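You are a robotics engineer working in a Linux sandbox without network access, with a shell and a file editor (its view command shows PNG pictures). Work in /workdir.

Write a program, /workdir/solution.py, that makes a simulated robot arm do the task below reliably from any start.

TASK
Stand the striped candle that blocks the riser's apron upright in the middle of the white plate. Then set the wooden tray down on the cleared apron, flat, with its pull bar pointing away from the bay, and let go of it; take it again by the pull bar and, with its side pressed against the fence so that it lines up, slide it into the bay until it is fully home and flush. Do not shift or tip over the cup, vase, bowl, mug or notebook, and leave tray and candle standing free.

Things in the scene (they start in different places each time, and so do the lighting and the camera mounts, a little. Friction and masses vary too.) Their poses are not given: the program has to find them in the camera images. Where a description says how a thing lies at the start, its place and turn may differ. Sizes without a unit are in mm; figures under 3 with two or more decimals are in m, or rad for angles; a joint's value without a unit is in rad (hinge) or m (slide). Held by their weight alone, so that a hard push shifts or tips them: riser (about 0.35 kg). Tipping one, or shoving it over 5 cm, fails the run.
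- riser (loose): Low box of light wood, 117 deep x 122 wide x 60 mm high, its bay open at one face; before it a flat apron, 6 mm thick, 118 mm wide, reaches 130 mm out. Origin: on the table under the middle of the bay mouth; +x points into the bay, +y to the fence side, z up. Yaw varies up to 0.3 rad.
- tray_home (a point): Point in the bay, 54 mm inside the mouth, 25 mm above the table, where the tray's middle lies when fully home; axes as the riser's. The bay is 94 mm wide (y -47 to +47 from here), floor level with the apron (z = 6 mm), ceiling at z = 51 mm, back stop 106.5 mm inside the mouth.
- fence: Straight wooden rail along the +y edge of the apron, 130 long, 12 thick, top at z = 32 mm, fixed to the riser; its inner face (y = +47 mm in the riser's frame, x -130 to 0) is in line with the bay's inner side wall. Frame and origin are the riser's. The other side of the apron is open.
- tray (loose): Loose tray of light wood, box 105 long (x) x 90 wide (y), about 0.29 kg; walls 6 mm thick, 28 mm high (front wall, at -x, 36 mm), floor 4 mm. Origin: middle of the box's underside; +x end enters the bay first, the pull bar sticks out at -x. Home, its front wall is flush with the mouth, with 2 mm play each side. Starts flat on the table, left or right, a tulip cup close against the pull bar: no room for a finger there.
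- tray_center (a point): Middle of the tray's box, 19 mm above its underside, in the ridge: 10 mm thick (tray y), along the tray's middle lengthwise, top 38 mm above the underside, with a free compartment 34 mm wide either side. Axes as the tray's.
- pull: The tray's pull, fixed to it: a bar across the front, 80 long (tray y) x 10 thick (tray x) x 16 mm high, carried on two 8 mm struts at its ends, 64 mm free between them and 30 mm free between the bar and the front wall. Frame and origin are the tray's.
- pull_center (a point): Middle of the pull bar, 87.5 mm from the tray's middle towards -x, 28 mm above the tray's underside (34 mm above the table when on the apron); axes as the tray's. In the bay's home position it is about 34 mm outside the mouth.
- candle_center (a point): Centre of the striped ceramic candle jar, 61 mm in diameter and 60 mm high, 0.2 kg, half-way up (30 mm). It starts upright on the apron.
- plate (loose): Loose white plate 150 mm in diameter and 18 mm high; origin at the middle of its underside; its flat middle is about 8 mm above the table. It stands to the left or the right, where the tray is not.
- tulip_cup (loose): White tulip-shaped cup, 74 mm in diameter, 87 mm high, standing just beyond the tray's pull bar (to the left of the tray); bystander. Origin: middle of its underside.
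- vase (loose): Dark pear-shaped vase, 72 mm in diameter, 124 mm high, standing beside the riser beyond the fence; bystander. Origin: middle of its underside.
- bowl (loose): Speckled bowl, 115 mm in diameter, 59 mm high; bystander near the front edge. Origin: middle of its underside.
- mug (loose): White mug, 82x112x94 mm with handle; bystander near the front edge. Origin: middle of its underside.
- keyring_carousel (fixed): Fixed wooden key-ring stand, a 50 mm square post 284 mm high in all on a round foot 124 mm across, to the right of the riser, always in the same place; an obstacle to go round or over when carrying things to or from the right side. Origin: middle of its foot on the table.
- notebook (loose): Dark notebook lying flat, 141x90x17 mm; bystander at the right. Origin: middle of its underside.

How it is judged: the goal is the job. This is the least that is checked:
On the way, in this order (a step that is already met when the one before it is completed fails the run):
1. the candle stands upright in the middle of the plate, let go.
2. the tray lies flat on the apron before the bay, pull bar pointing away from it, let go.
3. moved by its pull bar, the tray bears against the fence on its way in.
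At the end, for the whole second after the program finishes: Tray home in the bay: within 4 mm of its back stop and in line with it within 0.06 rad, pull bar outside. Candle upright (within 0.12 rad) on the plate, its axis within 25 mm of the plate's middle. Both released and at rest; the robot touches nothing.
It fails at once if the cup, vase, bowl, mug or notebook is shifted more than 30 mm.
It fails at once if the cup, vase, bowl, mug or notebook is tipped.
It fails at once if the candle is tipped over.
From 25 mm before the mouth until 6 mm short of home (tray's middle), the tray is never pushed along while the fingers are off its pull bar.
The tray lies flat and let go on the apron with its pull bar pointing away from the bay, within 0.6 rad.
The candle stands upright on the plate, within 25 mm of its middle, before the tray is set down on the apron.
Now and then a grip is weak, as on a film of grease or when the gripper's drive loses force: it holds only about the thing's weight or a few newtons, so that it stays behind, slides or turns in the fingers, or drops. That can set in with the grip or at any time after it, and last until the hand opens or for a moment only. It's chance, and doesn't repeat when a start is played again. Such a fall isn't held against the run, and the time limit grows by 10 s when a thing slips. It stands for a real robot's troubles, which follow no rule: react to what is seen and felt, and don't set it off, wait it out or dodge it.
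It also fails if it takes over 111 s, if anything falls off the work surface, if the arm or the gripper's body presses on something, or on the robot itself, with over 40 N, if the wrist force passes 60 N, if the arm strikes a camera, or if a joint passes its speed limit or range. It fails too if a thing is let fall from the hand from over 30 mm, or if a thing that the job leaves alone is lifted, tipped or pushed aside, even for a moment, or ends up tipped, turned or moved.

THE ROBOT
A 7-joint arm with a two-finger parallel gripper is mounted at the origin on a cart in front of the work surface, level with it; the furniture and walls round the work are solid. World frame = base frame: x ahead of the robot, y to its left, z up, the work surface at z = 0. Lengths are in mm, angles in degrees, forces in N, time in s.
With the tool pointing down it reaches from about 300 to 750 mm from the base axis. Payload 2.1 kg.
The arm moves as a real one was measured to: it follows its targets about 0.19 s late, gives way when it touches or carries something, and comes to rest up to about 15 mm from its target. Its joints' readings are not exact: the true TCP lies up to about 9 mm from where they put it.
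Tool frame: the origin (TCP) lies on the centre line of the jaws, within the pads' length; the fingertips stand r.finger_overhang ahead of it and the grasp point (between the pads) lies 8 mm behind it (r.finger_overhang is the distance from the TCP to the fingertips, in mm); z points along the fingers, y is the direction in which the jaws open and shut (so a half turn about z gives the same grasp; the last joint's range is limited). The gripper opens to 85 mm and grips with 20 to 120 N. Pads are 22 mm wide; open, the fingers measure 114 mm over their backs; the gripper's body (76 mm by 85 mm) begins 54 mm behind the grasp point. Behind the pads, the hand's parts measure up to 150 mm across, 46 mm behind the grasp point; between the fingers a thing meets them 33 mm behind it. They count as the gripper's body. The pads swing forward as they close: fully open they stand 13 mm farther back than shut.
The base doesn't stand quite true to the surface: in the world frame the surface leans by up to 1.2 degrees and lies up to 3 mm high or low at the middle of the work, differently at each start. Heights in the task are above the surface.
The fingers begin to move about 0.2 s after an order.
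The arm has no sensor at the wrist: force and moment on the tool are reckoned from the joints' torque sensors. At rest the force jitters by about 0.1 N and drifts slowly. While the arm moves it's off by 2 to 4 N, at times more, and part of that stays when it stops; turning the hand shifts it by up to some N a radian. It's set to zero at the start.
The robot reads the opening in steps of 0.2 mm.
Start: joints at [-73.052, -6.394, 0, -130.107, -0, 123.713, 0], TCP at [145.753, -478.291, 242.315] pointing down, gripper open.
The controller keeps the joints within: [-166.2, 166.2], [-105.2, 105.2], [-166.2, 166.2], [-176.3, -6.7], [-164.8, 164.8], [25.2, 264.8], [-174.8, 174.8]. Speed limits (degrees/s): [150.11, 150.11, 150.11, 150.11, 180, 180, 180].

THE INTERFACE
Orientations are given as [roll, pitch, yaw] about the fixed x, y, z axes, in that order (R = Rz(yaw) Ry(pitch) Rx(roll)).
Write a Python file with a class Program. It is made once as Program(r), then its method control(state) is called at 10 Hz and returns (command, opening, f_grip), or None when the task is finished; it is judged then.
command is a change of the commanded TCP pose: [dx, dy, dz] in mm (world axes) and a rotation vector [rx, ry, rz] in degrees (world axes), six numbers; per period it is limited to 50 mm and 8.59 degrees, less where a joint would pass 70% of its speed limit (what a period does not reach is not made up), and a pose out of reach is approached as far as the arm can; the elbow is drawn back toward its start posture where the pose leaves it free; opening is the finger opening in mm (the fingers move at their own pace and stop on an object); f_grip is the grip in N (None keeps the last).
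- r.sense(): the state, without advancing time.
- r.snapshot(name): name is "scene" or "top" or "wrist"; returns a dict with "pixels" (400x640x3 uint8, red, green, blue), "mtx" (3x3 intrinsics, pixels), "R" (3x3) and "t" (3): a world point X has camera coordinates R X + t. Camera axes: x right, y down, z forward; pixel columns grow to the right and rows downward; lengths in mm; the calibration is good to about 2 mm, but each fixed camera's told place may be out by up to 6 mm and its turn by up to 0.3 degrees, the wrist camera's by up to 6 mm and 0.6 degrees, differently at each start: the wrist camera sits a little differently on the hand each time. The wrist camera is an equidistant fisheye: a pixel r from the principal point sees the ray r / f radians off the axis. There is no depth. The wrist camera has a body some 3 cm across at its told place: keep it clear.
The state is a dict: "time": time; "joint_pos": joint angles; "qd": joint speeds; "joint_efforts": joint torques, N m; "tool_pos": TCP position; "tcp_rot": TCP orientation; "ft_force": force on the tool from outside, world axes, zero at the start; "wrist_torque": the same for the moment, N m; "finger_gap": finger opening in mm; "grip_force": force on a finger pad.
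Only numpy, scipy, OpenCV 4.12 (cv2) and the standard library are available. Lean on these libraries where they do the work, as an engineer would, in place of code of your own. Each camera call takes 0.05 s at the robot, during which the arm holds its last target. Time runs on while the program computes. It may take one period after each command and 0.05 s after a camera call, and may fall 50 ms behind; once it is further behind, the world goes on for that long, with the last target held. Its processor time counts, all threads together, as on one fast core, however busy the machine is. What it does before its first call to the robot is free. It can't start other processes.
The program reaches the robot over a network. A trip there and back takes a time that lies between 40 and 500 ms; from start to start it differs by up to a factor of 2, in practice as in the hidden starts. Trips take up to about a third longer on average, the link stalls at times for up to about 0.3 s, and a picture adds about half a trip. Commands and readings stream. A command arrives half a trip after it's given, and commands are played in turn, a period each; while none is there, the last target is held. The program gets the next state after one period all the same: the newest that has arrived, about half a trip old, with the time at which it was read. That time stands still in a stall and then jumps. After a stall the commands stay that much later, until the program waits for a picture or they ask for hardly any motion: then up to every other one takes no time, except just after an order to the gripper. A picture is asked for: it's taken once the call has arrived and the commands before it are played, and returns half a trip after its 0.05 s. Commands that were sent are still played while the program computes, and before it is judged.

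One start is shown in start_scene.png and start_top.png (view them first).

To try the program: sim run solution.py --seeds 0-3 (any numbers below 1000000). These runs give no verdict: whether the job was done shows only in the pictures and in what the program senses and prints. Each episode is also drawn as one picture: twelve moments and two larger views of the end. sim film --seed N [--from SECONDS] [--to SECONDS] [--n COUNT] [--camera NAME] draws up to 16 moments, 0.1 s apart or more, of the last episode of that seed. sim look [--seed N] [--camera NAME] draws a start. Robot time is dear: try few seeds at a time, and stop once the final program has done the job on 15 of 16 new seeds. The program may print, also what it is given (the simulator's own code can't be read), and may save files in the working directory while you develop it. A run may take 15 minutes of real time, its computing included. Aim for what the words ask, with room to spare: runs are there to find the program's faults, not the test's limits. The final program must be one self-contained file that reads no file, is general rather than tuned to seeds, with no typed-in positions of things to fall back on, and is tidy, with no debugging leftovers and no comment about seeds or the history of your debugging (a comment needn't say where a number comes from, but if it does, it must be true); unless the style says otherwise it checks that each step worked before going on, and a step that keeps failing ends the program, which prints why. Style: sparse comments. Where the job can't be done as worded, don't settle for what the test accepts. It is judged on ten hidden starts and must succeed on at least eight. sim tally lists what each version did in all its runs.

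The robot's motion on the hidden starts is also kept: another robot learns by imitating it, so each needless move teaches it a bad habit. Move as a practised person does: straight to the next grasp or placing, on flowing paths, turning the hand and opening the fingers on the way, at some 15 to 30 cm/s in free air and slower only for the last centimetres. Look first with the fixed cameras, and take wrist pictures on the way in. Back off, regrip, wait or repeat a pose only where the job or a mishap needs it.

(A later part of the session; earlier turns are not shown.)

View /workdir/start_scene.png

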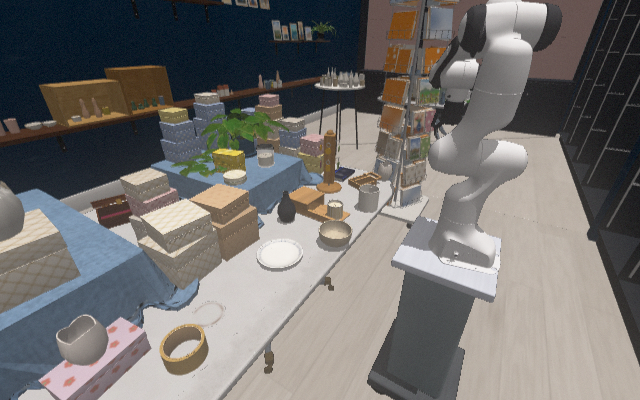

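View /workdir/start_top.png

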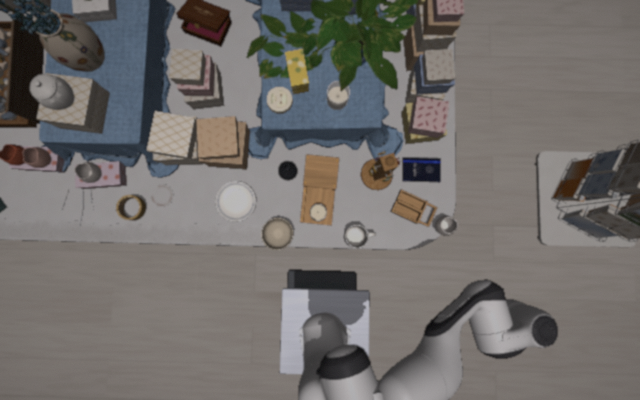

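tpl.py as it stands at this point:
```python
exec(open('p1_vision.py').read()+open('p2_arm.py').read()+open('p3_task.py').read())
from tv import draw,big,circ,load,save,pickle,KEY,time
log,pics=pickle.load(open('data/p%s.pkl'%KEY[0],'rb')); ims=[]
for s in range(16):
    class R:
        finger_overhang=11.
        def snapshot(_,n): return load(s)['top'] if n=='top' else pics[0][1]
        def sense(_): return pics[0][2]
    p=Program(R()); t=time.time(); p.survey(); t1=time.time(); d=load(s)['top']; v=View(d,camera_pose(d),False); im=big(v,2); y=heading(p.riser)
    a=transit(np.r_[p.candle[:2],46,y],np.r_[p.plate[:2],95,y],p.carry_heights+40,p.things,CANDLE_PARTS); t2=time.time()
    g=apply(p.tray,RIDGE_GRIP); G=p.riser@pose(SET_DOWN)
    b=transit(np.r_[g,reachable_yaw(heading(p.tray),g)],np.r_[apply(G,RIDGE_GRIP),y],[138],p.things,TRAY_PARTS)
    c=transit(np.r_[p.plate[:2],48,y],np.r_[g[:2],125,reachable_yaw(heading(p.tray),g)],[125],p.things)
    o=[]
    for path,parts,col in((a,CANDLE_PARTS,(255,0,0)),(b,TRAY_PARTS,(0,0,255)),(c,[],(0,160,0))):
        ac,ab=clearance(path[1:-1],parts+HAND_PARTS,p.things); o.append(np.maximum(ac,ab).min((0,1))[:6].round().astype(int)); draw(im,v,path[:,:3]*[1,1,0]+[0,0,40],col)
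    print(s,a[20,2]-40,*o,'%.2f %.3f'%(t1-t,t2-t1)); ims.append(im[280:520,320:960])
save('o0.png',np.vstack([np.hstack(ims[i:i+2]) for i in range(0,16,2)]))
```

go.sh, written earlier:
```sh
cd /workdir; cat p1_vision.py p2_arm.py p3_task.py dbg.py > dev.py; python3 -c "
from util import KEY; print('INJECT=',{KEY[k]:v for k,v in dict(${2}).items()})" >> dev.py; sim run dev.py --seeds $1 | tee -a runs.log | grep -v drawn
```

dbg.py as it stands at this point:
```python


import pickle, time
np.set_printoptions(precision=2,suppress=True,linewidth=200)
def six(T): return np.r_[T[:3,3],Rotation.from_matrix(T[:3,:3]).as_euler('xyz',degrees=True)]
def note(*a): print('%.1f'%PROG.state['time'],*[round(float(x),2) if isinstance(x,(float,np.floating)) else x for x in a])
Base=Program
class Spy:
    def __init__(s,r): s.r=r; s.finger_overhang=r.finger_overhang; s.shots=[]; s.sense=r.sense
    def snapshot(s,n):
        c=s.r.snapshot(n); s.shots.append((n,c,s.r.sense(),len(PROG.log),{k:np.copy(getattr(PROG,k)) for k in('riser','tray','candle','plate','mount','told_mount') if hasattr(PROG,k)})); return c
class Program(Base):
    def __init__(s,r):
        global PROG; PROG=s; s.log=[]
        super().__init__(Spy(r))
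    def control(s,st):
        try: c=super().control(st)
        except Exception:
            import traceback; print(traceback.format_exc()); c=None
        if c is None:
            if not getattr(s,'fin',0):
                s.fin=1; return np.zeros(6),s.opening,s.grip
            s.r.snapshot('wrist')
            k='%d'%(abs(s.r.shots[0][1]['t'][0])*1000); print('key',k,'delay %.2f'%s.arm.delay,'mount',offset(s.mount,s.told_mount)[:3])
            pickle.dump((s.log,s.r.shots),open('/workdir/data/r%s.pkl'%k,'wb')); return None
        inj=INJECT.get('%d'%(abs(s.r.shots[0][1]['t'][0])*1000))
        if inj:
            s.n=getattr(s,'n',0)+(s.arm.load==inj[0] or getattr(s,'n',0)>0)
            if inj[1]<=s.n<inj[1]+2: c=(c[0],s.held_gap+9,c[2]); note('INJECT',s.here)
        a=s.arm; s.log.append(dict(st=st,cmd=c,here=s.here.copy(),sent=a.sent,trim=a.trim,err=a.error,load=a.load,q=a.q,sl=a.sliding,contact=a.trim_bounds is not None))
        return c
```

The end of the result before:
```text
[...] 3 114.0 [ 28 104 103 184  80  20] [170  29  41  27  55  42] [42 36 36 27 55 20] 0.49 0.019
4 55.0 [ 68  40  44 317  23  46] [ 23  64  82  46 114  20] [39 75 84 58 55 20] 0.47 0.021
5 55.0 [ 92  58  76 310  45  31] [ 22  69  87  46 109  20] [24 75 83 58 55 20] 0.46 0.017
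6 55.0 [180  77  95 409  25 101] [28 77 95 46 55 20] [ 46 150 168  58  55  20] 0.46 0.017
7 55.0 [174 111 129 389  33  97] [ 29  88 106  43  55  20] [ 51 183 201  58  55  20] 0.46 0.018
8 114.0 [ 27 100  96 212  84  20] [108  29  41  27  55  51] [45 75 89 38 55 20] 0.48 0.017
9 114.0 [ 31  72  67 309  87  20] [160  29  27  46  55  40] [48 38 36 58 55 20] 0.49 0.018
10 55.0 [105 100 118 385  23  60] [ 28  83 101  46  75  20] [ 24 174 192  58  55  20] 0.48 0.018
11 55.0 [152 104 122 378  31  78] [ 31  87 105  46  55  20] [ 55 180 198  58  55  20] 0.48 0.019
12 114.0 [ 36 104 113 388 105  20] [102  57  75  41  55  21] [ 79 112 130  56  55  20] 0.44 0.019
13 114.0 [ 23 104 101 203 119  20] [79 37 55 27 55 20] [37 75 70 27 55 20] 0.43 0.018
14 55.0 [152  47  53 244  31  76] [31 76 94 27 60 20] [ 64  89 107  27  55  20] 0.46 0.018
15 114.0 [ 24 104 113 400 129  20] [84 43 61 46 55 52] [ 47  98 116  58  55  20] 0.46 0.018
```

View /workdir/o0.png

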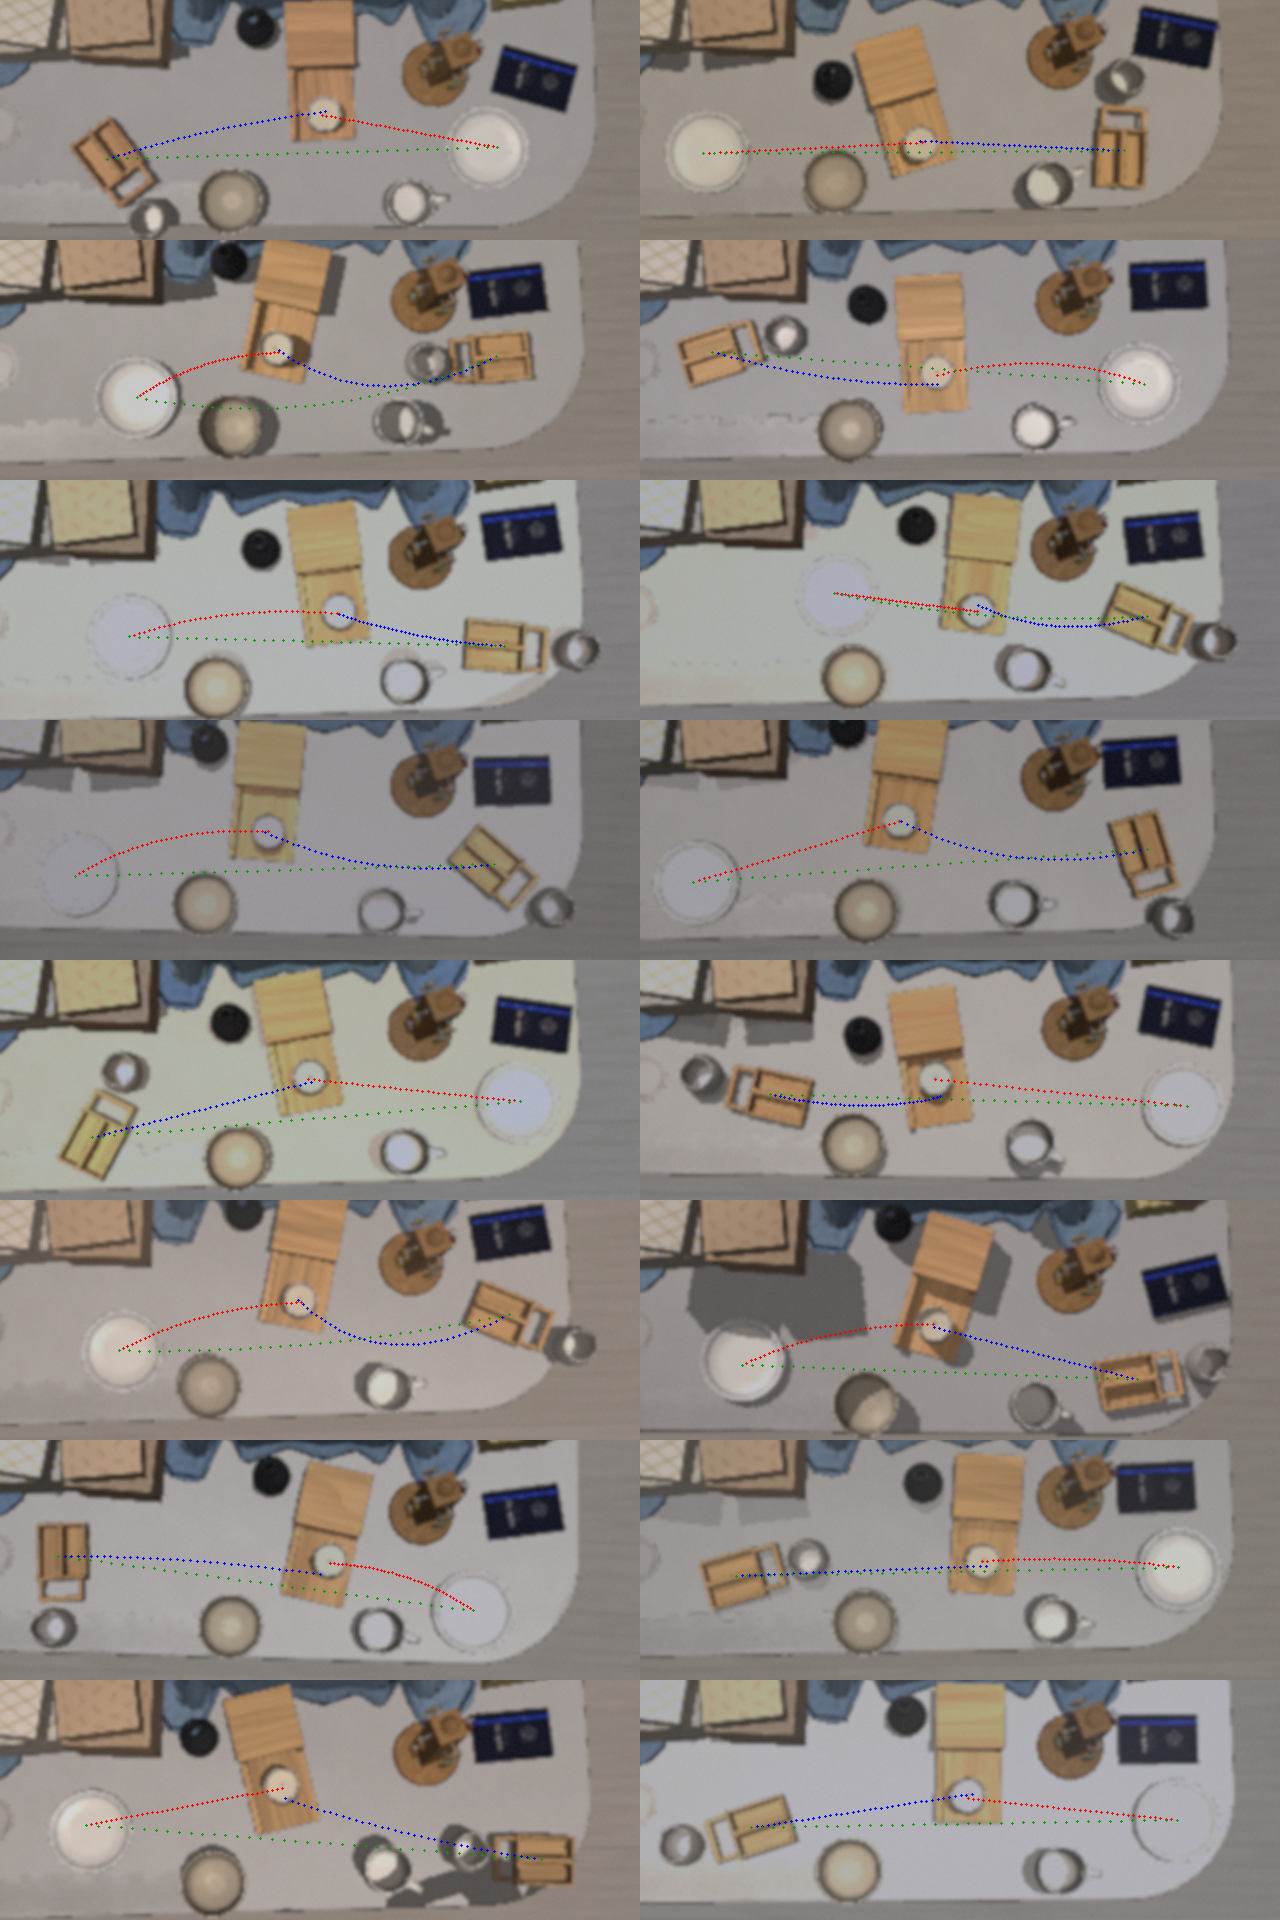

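```bash
cd /workdir; sed -i 's/(\*mug\[:2\], 70, 94)/(*mug[:2], 58, 94)/' p3_task.py; python3 tpl.py | cut -d'[' -f1 | tr '\n' ' '; python3 - <<'E'
s=open('dbg.py').read()
s=s.replace("(s.arm.load==inj[0] or","(s.arm.load==inj[0] or (inj[0]=='bar' and s.grip==30 and st['grip_force']>10) or").replace("if inj[1]<=s.n<inj[1]+2: c=(c[0],s.held_gap+9,c[2]); note('INJECT',s.here)","if inj[1]<=s.n<inj[1]+(6 if inj[0]=='bar' else 2): c=(c[0],s.held_gap+(3 if inj[0]=='bar' else 9),c[2]); note('INJECT',s.here)")
open('dbg.py','w').write(s)
E
bash go.sh 9,11,14,15,1 "{9:(2.0,11),14:(2.0,12),15:('bar',1),1:(2.85,31)}"; sim tally | tail -2
```

```text
0 55.0  1 80.0  2 55.0  3 114.0  4 55.0  5 55.0  6 55.0  7 55.0  8 55.0  9 114.0  10 55.0  11 55.0  12 80.0  13 114.0  14 55.0  15 55.0  seed 9: ran (14.37 s, 0.88 s of it while the program computed)
  peaks (forces smoothed over 0.04 s; joint_speed as a share of its limit): {'wrist_N': 8.87, 'joint_speed': 0.19}
  printed:
    4.4 riser 0.95 [530.87  79.3   -3.1    0.07   0.33   9.76] [-4.17 -7.84 -3.1 ]
    4.4 candle 0.87 [1.8 0.7 0. ]
    5.7 take [ 1.05  0.19 -1.17] -0.18
    6.5 closed 58.99 54.55 [ 0.68  1.75 -0.01]
    6.5 carry [ 462.13 -150.68  150.9     0.17] [ 461.55 -156.51   67.4     0.17]
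    7.5 INJECT [479.68  24.94 150.71   0.17]
    7.6 INJECT [477.53   3.37 150.89   0.17]
    9.0 lost at [478.67 -17.6  153.9 ]
    10.7 refound [ 547.97 -134.4    -3.1 ] 0.43
    10.7 lost at [483.59  69.07  42.91]
    12.3 refound [589.29 180.87  -3.1 ] 0.39
    Giving up: the candle is lost, or is no longer the right way up
    key 57358 delay 2.89 mount [-0.04  2.68  1.02]
seed 11: ran (34.43 s, 0.68 s of it while the program computed)
  peaks (forces smoothed over 0.04 s; joint_speed as a share of its limit): {'wrist_N': 8.99, 'joint_speed': 0.49}
  printed:
    4.6 riser 1.0 [575.18  45.77  -5.44  -0.01  -0.14 -15.72] [14.79 -3.22 -5.43]
    4.6 candle 0.94 [-3.2 -2.5  0. ]
    6.0 take [ 0.64 -0.05 -1.42] 0.3
    6.7 closed 59.2 53.96 [0.47 1.43 0.1 ]
    6.7 carry [479.96 235.64  89.56  -0.28] [461.16 231.01  65.06  -0.28]
    9.6 plate 0.99 [12.7  8.7  1.4]
    11.0 landed False [-0.35 -1.43 -3.75] [-0.28 -1.35 -0.85 -0.67 -0.49 -0.73  0.31  4.16]
    11.6 stands 0.94 [-4.3  0.   8. ] 84.87
    15.7 tray 1.0 [ 394.   -286.77   -3.27    0.28    0.32  100.54] [-10.11  -1.97   2.17   0.28   0.32   0.31]
    17.1 take [ 2.28 -1.12  1.17] 0.59
    17.9 closed 8.69 70.07 [ 0.47 -2.28  1.17]
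    17.9 carry [ 444.15 -122.71  132.56    0.77] [ 445.41 -118.09   16.58    0.74]
    22.2 landed False [-2.68 -2.64  4.18] [-0.77 -2.31 -2.19 -2.49 -2.33 -2.2  -1.73  2.99]
    25.3 apron 0.79 0.79 [573.6   45.29  -5.34  -0.04  -0.17 -15.95] tray [-67.06  -6.74   5.96   0.35] hand [-155.81   -6.86   86.59  -90.35]
    26.3 take [ 1.66  0.23 -0.5 ] 0.92
    26.9 closed 9.31 29.8 [ 1.64 -1.06 -0.4 ]
    28.0 apron 0.9 0.89 [574.05  46.92  -5.35  -0.04  -0.17 -16.38] tray [-56.79   1.01   6.     0.02] hand [-144.86    1.34   37.66  -89.28]
    30.4 apron 0.89 0.0 [576.88  44.81  -4.3   -0.02  -0.3  -16.81] tray [54.  2.  6. -0.] hand [-35.57   2.39  37.13 -89.51]
    31.3 apron 0.93 0.0 [580.26  45.52  -3.87  -0.08  -0.38 -16.45] tray [54.  2.  6. -0.] hand [-35.55   2.3   36.76 -89.5 ]
    key 43264 delay 2.44 mount [-4.44  2.26 -1.88]
seed 14: ran (15.6 s, 1.02 s of it while the program computed)
  peaks (forces smoothed over 0.04 s; joint_speed as a share of its limit): {'wrist_N': 9.2, 'joint_speed': 0.2}
  printed:
    4.8 riser 1.0 [582.78  95.02  -1.58  -0.02  -0.16  12.45] [  6.88 -13.49  -1.57]
    4.8 candle 0.83 [1.4 1.4 0. ]
    6.1 take [ 1.42 -1.08 -2.04] 0.0
    6.9 closed 58.99 54.9 [ 0.84  1.   -0.19]
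    6.9 carry [495.59 246.76  93.42   0.22] [494.82 251.22  68.92   0.22]
    8.0 INJECT [502.16 208.62  93.42   0.22]
    8.1 INJECT [498.37 230.6   93.42   0.22]
    9.4 lost at [497.74 247.99  96.07]
    11.4 refound [450.24 203.69  -1.58] 0.45
    11.4 lost at [523.92  76.42  44.61]
    13.6 refound [448.22 165.02  -1.58] 0.42
    Giving up: the candle is lost, or is no longer the right way up
    key 62695 delay 2.83 mount [-2.68  1.43  0.37]
seed 15: ran (32.72 s, 0.32 s of it while the program computed)
  peaks (forces smoothed over 0.04 s; joint_speed as a share of its limit): {'wrist_N': 9.72, 'joint_speed': 0.4}
  printed:
    4.1 riser 1.0 [577.04  -2.28  -5.77  -0.    -0.11  -0.89] [  6.24 -10.25  -5.77]
    4.1 candle 0.81 [3.9 0.7 0. ]
    5.4 take [ 0.97  0.1  -0.94] 1.53
    6.0 closed 59.41 50.48 [ 0.91  1.63 -0.55]
    6.0 carry [ 469.13 -177.06   89.23   -0.02] [ 468.56 -181.77   64.73   -0.02]
    9.1 plate 0.91 [-5.3 -9.3  0. ]
    10.7 landed False [ 0.1   1.89 -4.21] [ 0.22 -0.39  0.18 -0.69 -1.23 -0.31 -0.28  3.66]
    11.5 stands 0.87 [-2.5  0.7  8. ] 84.66
    15.7 tray 0.91 [444.39 373.67  -0.3    0.1   -0.38 -71.83] [ 2.39 -1.25  5.47  0.1  -0.38 -0.19]
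    17.1 take [3.04 0.3  1.72] 1.29
    17.6 closed 8.9 68.21 [1.02 2.29 0.81]
    17.6 carry [467.03 194.13 132.23  -0.65] [467.73 189.1   17.84  -0.63]
    21.4 landed False [-1.62  2.33  2.97] [-1.07 -1.13 -2.99 -3.31 -3.54 -1.92 -1.58  3.82]
    24.6 apron 0.95 0.85 [574.14  -3.08  -5.25  -0.05  -0.29  -0.95] tray [-68.51  -4.56   5.97  -0.21] hand [-155.21   -4.83   85.27  -89.91]
    25.6 take [1.58 0.81 2.05] 0.97
    26.2 closed 9.31 31.92 [1.23 0.57 0.1 ]
    26.2 INJECT [418.13  -4.3   30.96  -1.59]
    26.3 INJECT [418.97  -2.85  30.96  -1.59]
    26.4 INJECT [420.44  -0.58  30.97  -1.58]
    26.5 INJECT [422.51   1.36  30.98  -1.58]
    26.6 INJECT [425.19   2.23  30.99  -1.58]
    26.7 INJECT [427.89   2.37  31.    -1.58]
    27.3 apron 0.91 0.94 [573.68  -0.83  -5.06  -0.07  -0.35  -0.96] tray [-54.76   1.32   5.99  -0.74] hand [-143.8     2.54   36.98  -89.12]
    29.6 apron 0.96 0.0 [573.56  -1.38  -4.96  -0.09  -0.38  -1.23] tray [54.  2.  6. -0.] hand [-33.22   1.59  36.57 -89.3 ]
    key 57277 delay 2.61 mount [ 0.79 -5.25  3.28]
seed 1: ran (42.18 s, 0.57 s of it while the program computed)
  peaks (forces smoothed over 0.04 s; joint_speed as a share of its limit): {'wrist_N': 8.91, 'joint_speed': 0.39}
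  printed:
    4.5 riser 1.0 [512.03  99.95  -0.72  -0.04   0.07  15.82] [  9.73 -12.14  -0.72]
    4.5 candle 0.82 [-3.2  2.5  0. ]
    5.8 take [ 0.28  0.75 -0.7 ] 1.52
    6.5 closed 59.2 54.07 [-0.11  1.1  -0.64]
    6.5 carry [424.1  259.93 119.28   0.27] [423.99 264.86  69.78   0.27]
    9.8 plate 0.99 [6.  1.3 4. ]
    11.1 landed False [-1.17 -1.53 -1.35] [-0.6  -1.48 -2.66 -2.66 -1.45 -1.67 -1.94  3.8 ]
    11.7 stands 0.79 [-3.2  0.   8. ] 84.66
    16.0 tray 0.9 [ 389.87 -289.36   -0.11    0.2    -0.58  175.83] [-8.6  -2.66  0.61  0.19 -0.58 -0.34]
    17.4 take [ 1.95 -1.4   1.68] -0.31
    18.0 closed 8.69 68.09 [ 0.83 -2.64  0.66]
    18.0 carry [ 418.03 -113.8   137.28   -1.51] [ 418.44 -109.15   20.58   -1.47]
    21.0 INJECT [422.94 -59.44 137.28  -0.99]
    21.1 INJECT [423.9  -48.82 137.28  -0.89]
    22.2 landed True [ -1.8  -58.93 113.34] [-2.91 -3.44 -2.6  -3.17 -2.87  0.21  0.41 -0.42]
    22.5 lost at [426.68 -39.24 139.24]
    24.2 refound [(array([438.64, -58.78,  -1.39,  -0.93,  -0.74, -38.85]), np.float64(0.9731800766283525)), (array([438.63, -58.79,  -1.41,  -0.96,  -0.73, -38.85]), np.float64(0.9731800766283525))]
    25.4 tray 0.97 [438.13 -57.84  -0.75  -0.98  -0.67 -38.9 ] [-0.51  0.94  0.65 -0.05  0.07 -0.05]
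    26.8 take [1.48 0.64 1.31] -0.06
    27.4 closed 8.69 68.69 [1.71 0.81 0.35]
    27.4 carry [431.74   9.47 137.28  -0.21] [431.82  11.02  20.25  -0.2 ]
    30.6 landed False [-2.34  0.45  2.  ] [-2.91 -2.79 -3.64 -4.75 -3.65 -2.76 -2.7  28.83]
    33.7 apron 0.98 0.98 [509.99  99.62  -1.23  -0.03   0.24  15.56] tray [-68.67  -6.78   5.98   0.42] hand [-157.04   -6.07   85.86  -90.02]
    34.7 take [ 1.57 -1.85  1.5 ] 0.21
    35.3 closed 9.11 33.3 [ 1.24 -1.4   0.15]
    36.5 apron 1.0 0.91 [509.22 100.95  -1.13  -0.04   0.21  15.6 ] tray [-55.76   0.92   5.99   0.45] hand [-143.4     1.12   36.8   -89.52]
    38.9 apron 0.98 0.0 [509.41 100.08  -2.36  -0.17   0.31  15.65] tray [54.  2.  6. -0.] hand [-33.49   2.61  36.37 -89.78]
    key 51161 delay 2.89 mount [-2.23 -4.1   0.53]
5 run
version 8, dev.py: 5 runs, on seeds 1,9,11,14-15; peak wrist force 10 N, highest fall 86 mm, largest shift of a thing to be left alone 0 mm
The program as it stands hasn't run.
```

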